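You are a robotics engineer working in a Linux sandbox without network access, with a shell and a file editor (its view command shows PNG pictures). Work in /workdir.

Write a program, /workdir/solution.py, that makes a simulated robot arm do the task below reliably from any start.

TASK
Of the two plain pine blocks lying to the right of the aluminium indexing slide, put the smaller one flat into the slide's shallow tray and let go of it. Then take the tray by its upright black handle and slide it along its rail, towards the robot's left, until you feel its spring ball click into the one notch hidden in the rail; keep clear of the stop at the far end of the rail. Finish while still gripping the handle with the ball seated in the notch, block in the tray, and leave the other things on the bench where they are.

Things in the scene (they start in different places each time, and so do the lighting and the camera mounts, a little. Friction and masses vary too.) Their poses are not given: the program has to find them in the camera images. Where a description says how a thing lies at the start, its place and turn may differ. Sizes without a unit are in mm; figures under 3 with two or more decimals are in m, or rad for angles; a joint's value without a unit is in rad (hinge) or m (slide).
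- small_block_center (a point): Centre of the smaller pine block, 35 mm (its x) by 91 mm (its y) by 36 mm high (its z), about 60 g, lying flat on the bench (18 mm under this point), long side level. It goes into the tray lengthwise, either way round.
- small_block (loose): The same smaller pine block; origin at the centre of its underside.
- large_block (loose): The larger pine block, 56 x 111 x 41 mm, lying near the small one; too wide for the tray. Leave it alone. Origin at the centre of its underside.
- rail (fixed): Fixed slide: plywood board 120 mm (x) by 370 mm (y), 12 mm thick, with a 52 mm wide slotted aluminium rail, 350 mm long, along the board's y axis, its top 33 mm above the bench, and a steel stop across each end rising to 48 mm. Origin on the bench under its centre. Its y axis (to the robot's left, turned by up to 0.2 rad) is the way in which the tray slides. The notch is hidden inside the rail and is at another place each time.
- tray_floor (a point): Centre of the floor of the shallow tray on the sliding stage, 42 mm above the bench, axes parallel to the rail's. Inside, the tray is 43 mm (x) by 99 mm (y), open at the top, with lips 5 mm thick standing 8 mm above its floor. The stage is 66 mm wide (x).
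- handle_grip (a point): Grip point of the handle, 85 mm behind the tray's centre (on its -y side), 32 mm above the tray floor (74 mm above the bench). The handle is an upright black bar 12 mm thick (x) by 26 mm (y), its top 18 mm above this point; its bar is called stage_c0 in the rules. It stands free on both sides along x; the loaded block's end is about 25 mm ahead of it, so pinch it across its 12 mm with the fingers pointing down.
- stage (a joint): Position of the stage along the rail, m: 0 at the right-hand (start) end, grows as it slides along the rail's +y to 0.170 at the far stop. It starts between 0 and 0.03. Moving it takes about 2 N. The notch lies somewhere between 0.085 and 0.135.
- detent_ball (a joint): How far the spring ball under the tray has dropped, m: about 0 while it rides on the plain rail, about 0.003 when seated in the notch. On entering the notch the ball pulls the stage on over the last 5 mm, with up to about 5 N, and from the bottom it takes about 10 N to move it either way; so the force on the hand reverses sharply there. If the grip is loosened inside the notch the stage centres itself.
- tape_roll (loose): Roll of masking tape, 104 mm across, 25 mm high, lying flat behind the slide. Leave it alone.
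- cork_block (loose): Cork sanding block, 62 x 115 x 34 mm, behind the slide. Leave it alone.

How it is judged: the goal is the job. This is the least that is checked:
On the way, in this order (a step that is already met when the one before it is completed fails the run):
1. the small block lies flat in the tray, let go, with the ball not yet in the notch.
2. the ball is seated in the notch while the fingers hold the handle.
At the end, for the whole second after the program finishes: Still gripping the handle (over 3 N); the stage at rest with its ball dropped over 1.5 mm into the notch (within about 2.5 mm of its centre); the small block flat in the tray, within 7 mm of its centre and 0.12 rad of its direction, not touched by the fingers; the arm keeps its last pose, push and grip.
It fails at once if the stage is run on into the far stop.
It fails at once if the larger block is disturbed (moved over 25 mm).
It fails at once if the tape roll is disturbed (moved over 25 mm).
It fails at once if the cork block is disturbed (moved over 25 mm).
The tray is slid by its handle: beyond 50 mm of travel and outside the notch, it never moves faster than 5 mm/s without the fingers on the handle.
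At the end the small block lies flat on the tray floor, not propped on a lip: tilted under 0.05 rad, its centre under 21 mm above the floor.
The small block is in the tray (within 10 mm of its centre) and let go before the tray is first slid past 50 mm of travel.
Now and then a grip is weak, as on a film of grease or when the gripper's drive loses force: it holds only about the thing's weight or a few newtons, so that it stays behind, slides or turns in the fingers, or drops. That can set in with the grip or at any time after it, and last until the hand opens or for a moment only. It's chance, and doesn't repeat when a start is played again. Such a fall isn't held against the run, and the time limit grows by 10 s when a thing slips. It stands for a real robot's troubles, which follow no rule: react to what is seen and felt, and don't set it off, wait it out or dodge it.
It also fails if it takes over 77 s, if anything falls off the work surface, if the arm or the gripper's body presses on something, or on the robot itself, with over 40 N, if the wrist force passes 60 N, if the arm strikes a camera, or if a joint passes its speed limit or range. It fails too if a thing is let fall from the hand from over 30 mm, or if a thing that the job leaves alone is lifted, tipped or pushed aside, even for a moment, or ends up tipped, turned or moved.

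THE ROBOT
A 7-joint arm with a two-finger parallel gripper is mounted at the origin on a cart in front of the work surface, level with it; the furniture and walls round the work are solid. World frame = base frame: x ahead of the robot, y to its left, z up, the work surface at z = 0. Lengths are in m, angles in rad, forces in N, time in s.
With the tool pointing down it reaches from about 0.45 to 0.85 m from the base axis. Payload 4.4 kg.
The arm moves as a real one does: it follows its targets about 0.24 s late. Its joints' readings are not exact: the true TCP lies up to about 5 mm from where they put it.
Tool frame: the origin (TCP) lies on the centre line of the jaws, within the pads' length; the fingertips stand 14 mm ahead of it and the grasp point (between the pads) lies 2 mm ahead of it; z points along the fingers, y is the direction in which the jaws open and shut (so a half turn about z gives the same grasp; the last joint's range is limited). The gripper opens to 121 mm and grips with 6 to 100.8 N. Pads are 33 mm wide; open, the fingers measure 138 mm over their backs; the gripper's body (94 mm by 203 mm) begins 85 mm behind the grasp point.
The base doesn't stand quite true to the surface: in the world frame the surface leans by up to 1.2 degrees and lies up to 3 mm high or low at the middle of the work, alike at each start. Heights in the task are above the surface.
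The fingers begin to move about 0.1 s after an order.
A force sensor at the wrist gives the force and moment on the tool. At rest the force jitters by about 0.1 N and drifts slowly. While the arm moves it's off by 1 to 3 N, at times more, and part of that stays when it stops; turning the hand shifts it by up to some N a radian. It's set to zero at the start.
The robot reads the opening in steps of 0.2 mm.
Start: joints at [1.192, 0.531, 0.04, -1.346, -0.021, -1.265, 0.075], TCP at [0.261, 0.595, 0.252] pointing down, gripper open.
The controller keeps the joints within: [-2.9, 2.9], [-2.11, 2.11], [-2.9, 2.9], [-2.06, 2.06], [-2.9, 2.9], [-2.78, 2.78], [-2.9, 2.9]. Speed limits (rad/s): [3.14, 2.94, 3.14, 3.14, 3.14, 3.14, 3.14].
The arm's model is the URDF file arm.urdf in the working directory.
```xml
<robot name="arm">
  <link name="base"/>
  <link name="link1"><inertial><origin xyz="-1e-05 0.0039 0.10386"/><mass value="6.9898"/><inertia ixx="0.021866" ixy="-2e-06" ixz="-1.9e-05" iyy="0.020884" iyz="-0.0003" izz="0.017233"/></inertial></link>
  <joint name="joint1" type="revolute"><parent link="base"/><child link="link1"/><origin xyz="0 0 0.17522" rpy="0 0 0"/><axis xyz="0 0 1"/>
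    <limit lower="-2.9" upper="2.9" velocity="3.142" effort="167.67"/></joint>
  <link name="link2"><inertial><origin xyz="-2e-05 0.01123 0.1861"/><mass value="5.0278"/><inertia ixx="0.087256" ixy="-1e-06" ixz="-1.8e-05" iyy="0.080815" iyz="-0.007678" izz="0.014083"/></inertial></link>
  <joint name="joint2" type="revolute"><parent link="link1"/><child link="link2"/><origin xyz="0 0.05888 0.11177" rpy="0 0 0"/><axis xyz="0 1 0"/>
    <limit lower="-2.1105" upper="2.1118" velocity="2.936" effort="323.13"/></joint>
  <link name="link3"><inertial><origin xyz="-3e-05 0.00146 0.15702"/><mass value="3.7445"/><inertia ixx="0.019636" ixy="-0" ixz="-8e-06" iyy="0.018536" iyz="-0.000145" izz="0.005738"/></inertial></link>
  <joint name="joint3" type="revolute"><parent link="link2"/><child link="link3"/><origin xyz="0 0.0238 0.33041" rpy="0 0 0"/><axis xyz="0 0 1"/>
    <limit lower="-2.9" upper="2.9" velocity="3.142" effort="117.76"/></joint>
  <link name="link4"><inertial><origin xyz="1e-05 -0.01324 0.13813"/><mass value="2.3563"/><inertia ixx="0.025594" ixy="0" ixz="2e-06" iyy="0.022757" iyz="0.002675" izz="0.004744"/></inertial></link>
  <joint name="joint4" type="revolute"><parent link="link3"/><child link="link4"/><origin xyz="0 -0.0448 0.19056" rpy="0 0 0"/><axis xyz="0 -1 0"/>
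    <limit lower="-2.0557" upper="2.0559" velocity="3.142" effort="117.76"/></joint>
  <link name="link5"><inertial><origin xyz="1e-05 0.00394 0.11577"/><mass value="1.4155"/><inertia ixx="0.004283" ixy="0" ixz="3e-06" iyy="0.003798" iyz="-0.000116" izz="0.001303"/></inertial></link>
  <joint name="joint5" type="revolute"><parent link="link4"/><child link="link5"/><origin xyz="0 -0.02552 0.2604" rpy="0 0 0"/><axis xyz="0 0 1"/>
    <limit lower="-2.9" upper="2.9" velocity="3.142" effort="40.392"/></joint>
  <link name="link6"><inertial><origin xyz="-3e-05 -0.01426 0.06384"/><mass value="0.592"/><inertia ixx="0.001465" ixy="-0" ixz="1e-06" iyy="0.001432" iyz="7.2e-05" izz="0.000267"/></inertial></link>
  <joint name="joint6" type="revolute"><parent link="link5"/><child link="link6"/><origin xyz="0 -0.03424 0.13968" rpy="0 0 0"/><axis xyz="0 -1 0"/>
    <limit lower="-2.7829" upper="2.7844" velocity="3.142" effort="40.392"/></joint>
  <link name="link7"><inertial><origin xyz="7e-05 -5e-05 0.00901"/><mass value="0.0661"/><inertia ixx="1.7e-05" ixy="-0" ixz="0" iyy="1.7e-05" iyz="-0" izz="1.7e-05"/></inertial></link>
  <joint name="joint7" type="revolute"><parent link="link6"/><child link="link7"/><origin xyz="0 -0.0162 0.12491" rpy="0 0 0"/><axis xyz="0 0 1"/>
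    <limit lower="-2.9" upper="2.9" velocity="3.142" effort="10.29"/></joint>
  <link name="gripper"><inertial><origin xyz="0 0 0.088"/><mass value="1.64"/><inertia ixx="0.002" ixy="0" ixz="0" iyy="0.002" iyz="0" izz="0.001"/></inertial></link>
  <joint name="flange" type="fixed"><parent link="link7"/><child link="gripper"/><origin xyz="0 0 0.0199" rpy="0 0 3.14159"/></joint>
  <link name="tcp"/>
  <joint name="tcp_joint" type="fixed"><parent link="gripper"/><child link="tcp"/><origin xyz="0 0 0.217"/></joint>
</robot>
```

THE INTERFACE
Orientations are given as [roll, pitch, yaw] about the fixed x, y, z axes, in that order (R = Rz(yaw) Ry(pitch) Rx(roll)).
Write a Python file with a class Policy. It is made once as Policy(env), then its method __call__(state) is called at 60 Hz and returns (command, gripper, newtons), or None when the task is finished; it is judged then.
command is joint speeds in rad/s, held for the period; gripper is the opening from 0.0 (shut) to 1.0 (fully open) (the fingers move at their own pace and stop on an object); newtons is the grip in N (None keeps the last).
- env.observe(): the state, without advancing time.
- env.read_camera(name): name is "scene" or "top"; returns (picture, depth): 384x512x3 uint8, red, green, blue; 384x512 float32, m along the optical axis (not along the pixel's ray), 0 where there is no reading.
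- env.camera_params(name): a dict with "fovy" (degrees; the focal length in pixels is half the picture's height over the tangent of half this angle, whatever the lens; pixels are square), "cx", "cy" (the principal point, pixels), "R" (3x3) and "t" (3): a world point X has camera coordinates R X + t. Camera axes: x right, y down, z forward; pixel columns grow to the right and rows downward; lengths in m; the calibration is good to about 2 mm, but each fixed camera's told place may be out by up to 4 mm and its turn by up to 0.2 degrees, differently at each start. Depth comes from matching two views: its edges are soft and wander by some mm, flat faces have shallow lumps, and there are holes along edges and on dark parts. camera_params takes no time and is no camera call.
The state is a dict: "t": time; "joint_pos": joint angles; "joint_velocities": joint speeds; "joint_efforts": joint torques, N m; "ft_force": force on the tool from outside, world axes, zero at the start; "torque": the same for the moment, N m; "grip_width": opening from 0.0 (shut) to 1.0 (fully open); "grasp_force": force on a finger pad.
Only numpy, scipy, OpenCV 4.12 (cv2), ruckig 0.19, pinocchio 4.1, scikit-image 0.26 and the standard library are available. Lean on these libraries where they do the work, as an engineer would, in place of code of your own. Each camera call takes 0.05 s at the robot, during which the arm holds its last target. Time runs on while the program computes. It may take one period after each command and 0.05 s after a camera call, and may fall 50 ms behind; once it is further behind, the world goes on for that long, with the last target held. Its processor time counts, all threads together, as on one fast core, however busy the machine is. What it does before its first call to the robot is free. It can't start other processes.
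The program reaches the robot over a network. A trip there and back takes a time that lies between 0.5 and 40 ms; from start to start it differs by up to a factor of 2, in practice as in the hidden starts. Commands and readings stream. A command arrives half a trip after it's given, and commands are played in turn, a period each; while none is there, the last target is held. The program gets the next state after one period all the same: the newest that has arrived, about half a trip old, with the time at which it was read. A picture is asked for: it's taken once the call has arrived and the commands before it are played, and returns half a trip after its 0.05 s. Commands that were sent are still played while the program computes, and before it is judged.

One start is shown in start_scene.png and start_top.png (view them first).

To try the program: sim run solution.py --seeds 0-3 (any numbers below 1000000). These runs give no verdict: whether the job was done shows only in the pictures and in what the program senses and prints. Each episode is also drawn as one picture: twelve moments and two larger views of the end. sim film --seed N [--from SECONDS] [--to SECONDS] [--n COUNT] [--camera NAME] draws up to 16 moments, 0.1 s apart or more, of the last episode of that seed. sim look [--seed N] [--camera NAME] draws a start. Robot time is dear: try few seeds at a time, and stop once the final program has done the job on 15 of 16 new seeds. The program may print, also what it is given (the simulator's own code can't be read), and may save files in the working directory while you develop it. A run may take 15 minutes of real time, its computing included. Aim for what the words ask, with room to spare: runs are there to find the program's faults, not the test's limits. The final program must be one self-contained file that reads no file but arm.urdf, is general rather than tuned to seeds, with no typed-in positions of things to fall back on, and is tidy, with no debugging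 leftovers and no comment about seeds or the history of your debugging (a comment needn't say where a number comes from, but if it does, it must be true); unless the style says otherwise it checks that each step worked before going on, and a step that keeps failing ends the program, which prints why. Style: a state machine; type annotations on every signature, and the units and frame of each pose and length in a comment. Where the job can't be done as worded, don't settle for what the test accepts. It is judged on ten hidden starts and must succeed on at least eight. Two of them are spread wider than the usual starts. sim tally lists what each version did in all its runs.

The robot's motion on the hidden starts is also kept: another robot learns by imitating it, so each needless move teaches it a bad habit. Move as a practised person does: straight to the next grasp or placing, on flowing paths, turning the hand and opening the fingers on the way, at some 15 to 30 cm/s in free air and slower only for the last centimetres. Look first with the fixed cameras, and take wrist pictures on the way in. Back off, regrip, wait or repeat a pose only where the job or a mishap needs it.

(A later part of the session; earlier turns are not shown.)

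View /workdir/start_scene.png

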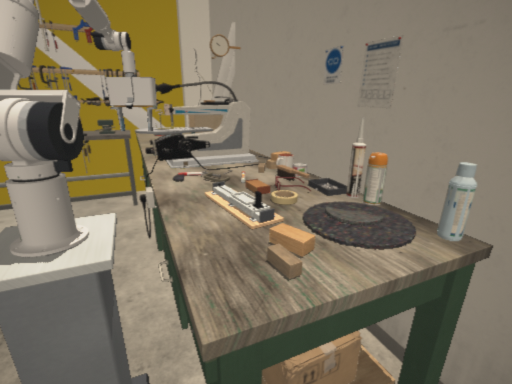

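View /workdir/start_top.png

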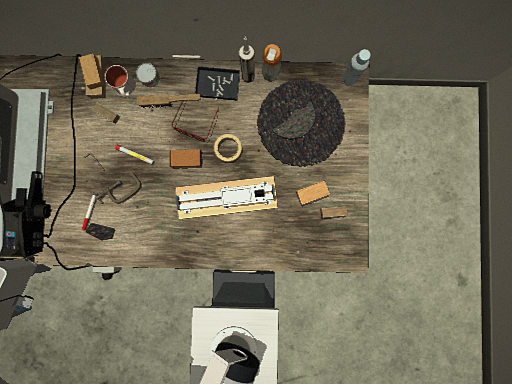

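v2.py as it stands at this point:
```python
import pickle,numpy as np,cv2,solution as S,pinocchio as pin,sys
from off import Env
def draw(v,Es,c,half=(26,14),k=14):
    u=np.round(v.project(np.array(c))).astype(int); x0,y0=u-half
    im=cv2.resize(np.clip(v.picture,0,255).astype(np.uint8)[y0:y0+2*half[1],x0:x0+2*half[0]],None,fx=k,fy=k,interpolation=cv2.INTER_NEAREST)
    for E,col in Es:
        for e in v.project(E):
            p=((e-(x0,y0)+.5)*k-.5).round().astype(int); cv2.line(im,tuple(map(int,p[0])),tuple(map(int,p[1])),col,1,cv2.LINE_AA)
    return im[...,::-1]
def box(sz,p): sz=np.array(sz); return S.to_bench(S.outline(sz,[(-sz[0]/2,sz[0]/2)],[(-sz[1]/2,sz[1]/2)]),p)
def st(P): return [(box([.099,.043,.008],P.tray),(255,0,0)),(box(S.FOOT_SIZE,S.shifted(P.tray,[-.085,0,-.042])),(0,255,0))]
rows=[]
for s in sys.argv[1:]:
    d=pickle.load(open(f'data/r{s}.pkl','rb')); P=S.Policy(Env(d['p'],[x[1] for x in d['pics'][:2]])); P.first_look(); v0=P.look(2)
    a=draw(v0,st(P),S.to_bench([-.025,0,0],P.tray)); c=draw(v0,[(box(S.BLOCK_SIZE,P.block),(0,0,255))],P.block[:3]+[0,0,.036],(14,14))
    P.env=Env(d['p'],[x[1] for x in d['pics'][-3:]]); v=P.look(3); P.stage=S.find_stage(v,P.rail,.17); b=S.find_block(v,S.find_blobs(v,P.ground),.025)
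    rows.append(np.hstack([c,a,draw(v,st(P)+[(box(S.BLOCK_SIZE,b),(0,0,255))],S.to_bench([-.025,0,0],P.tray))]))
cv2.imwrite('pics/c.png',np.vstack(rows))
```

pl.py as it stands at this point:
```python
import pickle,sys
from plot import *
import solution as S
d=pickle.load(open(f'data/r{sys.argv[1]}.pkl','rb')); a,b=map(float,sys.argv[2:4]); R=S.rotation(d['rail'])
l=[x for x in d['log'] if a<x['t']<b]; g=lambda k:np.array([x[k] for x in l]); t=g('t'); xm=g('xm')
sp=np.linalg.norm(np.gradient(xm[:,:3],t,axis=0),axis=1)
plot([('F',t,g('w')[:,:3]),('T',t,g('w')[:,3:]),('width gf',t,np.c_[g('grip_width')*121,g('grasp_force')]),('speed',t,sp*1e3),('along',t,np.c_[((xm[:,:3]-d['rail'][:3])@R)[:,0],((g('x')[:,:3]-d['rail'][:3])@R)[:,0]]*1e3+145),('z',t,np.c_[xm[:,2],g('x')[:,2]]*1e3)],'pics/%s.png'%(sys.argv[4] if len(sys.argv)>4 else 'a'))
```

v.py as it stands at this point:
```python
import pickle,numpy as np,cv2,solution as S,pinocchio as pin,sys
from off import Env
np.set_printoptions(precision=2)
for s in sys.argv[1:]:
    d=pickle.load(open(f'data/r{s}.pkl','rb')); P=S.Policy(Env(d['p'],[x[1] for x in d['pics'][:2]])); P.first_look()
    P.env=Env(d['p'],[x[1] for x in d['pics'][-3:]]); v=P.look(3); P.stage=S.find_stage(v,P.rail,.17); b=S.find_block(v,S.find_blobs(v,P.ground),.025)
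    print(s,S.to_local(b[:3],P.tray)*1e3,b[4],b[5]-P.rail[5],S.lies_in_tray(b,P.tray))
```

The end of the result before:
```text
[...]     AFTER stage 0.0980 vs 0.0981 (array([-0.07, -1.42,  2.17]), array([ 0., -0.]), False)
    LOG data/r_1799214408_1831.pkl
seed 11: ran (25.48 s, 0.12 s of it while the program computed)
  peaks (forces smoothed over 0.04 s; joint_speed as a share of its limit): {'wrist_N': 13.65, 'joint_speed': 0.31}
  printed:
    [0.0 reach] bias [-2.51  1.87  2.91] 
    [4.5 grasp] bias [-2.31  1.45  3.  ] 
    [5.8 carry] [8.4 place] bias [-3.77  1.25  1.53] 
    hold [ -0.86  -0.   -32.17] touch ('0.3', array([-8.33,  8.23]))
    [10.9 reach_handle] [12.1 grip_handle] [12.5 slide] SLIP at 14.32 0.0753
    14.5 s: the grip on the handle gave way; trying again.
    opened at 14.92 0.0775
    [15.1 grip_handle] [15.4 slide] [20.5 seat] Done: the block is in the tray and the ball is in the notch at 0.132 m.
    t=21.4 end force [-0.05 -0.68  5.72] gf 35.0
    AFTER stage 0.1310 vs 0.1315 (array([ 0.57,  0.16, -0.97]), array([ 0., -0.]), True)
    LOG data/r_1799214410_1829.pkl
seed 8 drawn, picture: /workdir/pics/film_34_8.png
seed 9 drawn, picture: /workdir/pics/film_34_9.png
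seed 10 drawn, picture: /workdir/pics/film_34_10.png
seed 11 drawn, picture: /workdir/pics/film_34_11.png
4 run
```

```bash
cd /workdir; python3 v2.py 8 9 10 11; sim film --seed 9 --from 7 --to 20 --n 16 --camera top; python3 pl.py 9 13 30 a; cat > v.py <<'E'
import pickle,numpy as np,cv2
d=pickle.load(open('data/r8.pkl','rb')); e=pickle.load(open('data/r9.pkl','rb'))
cv2.imwrite('pics/b.png',cv2.resize(np.vstack([np.hstack([d['pics'][2][1][0],d['pics'][4][1][0]]),np.hstack([e['pics'][4][1][0],e['pics'][10][1][0]])]),None,fx=1.7,fy=1.7)[...,::-1])
E
python3 v.py
```

View /workdir/pics/c.png

View /workdir/pics/b.png

View /workdir/pics/a.png

```text
picture: /workdir/pics/part_0_9.png
```

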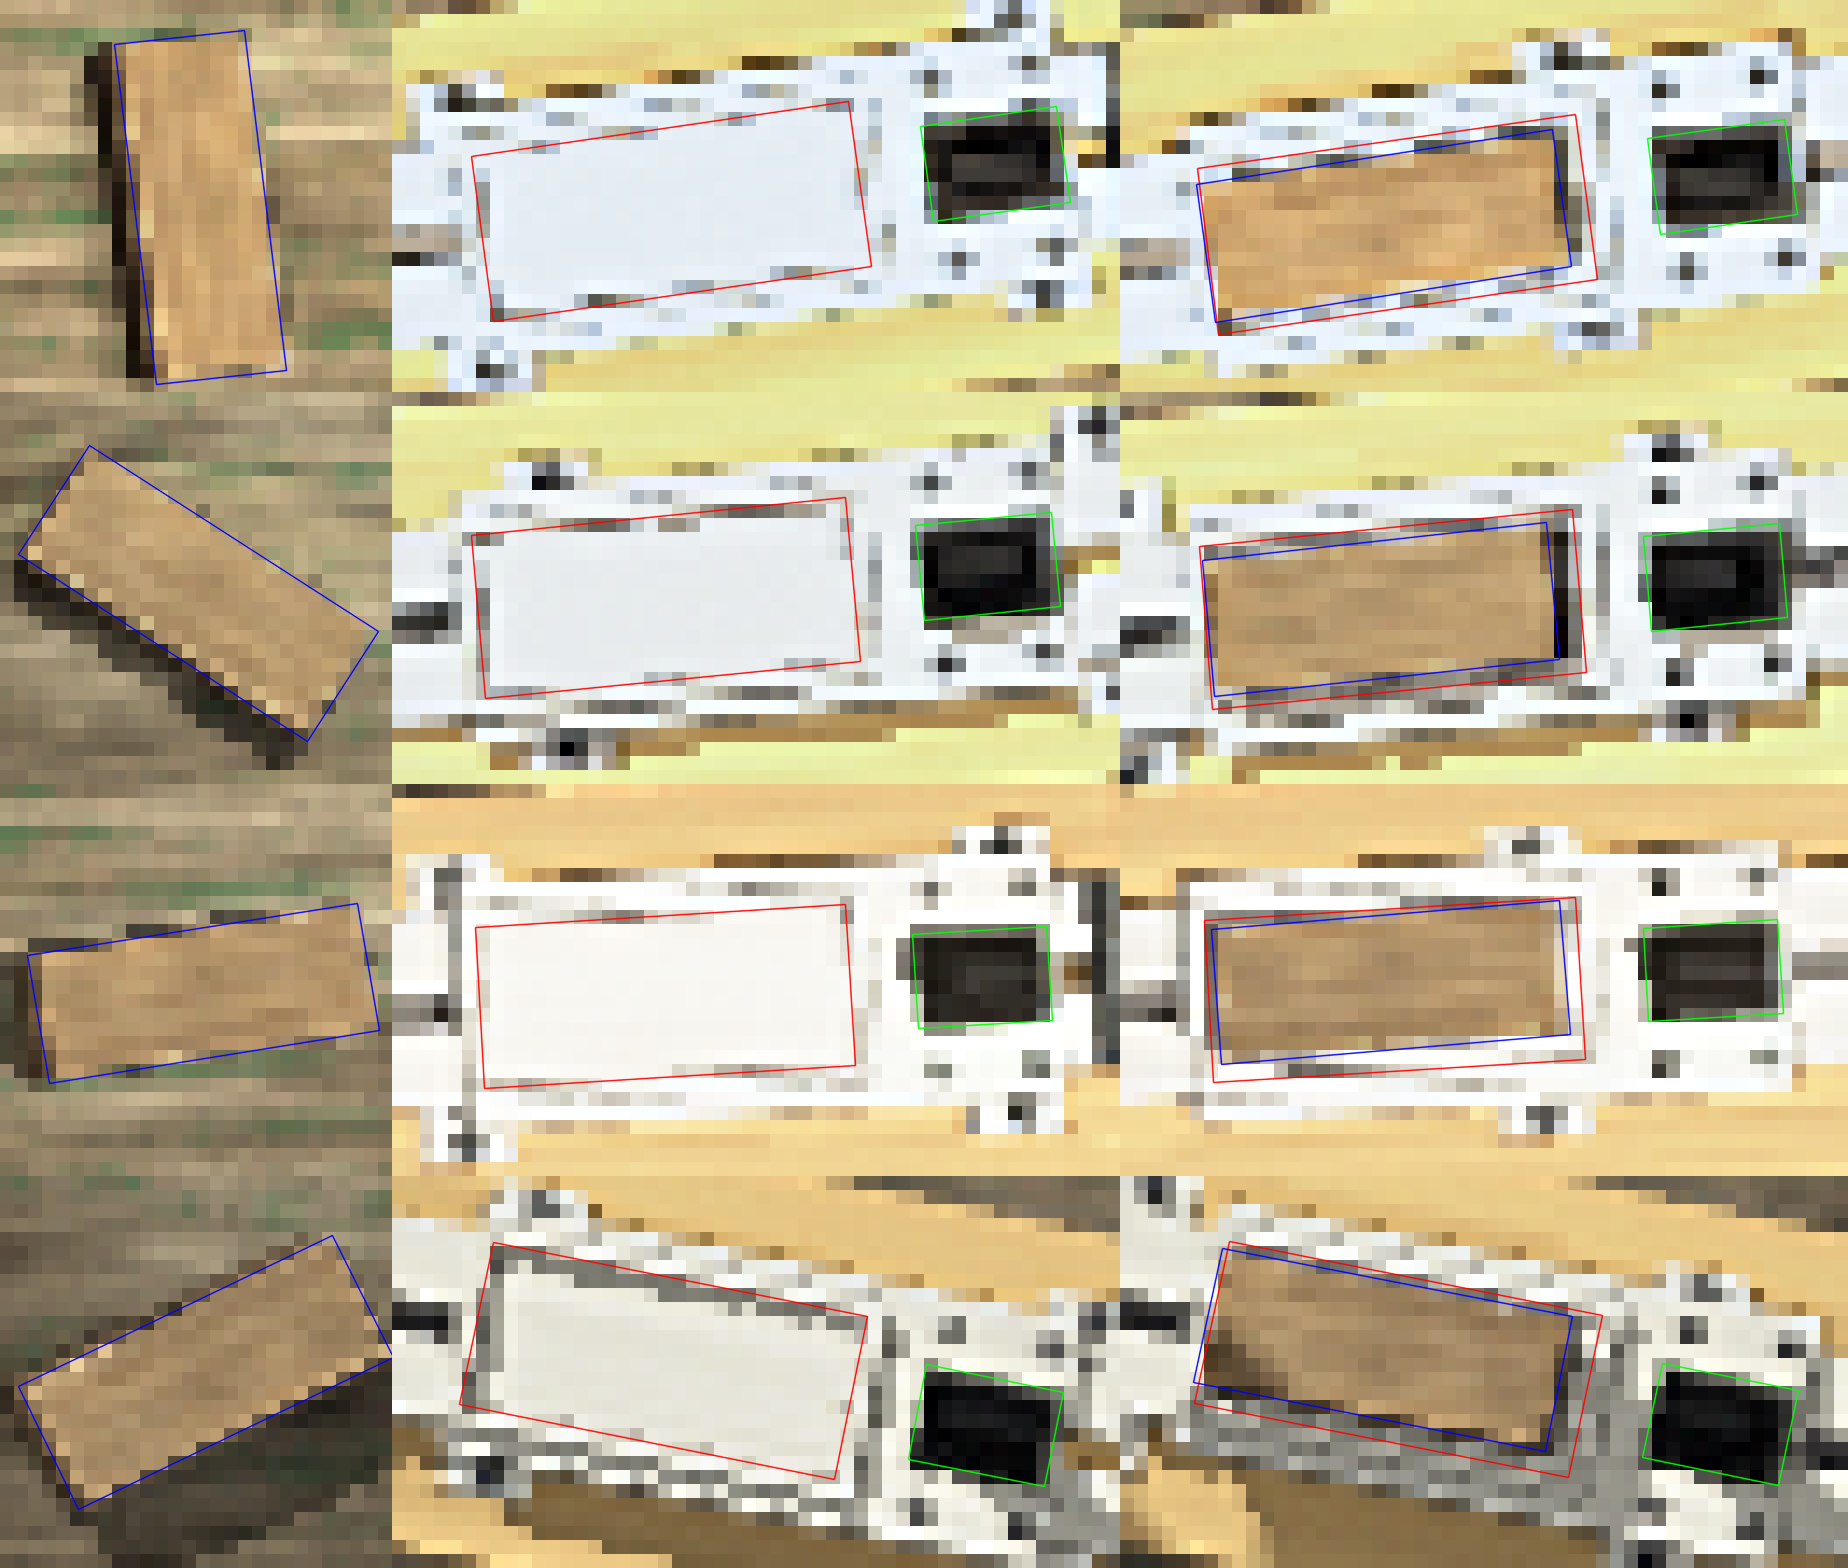

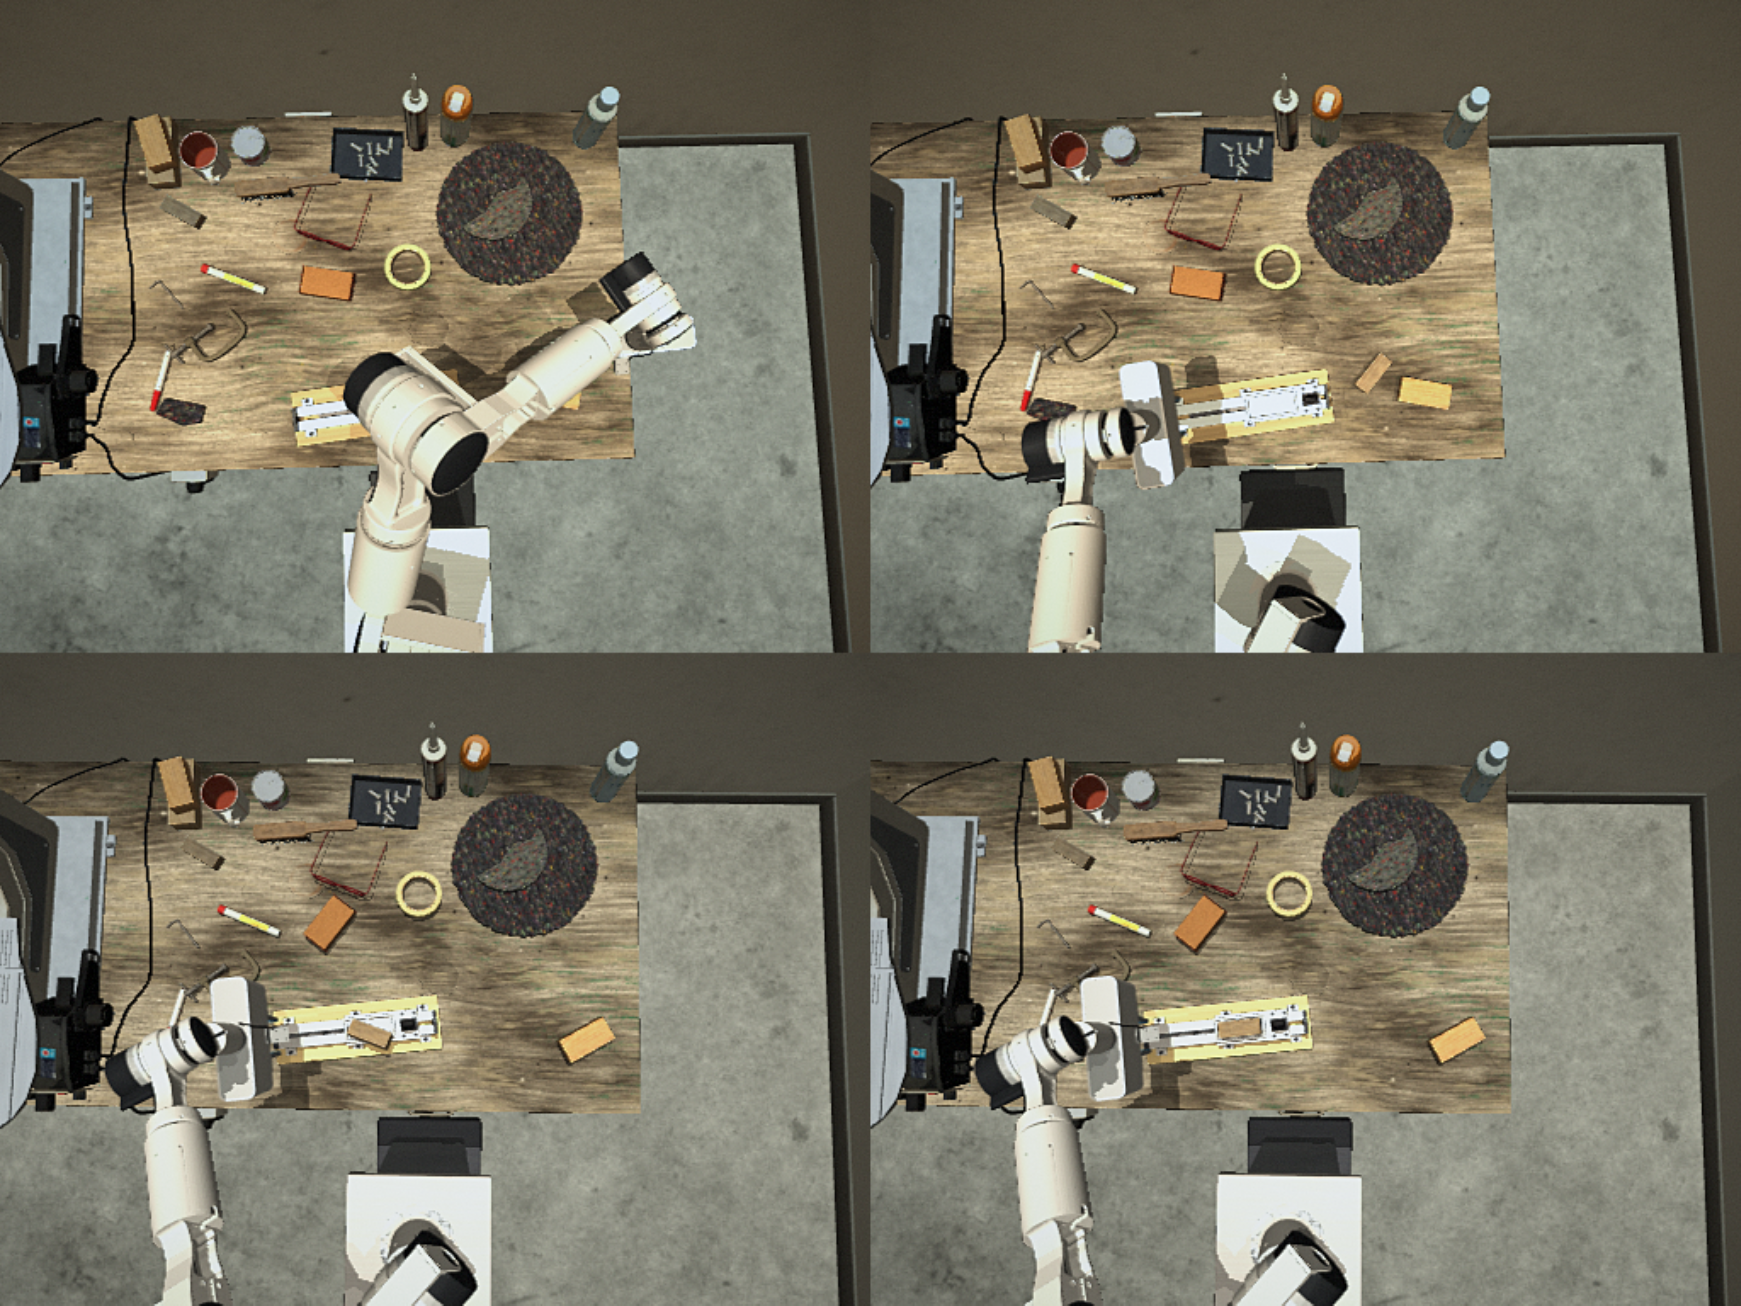

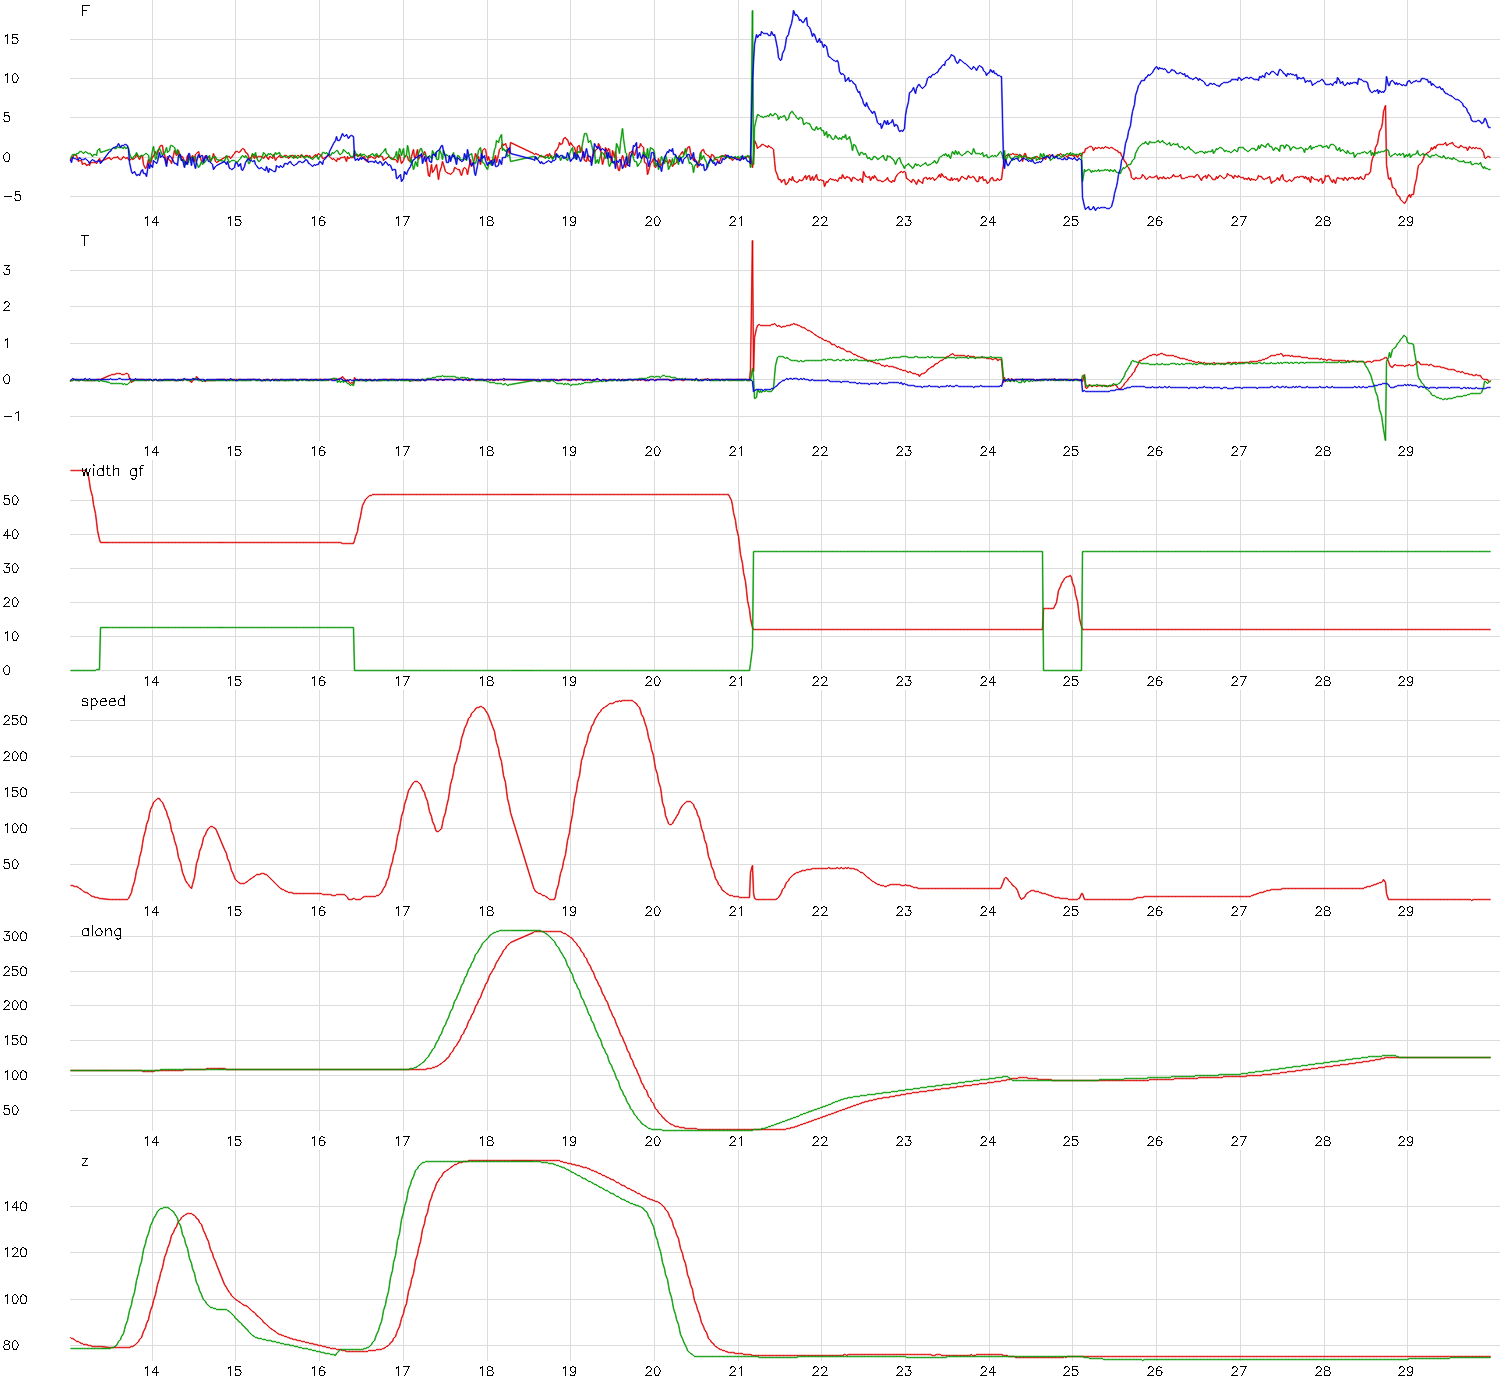

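```bash
cd /workdir; sim film --seed 9 --from 33.9 --to 34 --n 1 --camera scene; sim film --seed 10 --from 23.8 --to 23.9 --n 1 --camera scene; python3 -c "
import cv2,glob,numpy as np
for f in sorted(glob.glob('pics/part*')): print(f,cv2.imread(f).shape)
r=[]
for s in (8,9,10,11):
    im=cv2.imread(f'pics/film_34_{s}.png')[675:,600:]; r.append(cv2.resize(im[190:290,210:330],None,fx=7,fy=7,interpolation=cv2.INTER_CUBIC))
cv2.imwrite('pics/a.png',np.vstack([np.hstack(r[:2]),np.hstack(r[2:])]))"
```

View /workdir/pics/a.png

```text
picture: /workdir/pics/part_1_9.png
picture: /workdir/pics/part_2_10.png
pics/part_0_9.png (900, 1200, 3)
pics/part_1_9.png (450, 1200, 3)
pics/part_2_10.png (450, 1200, 3)
```

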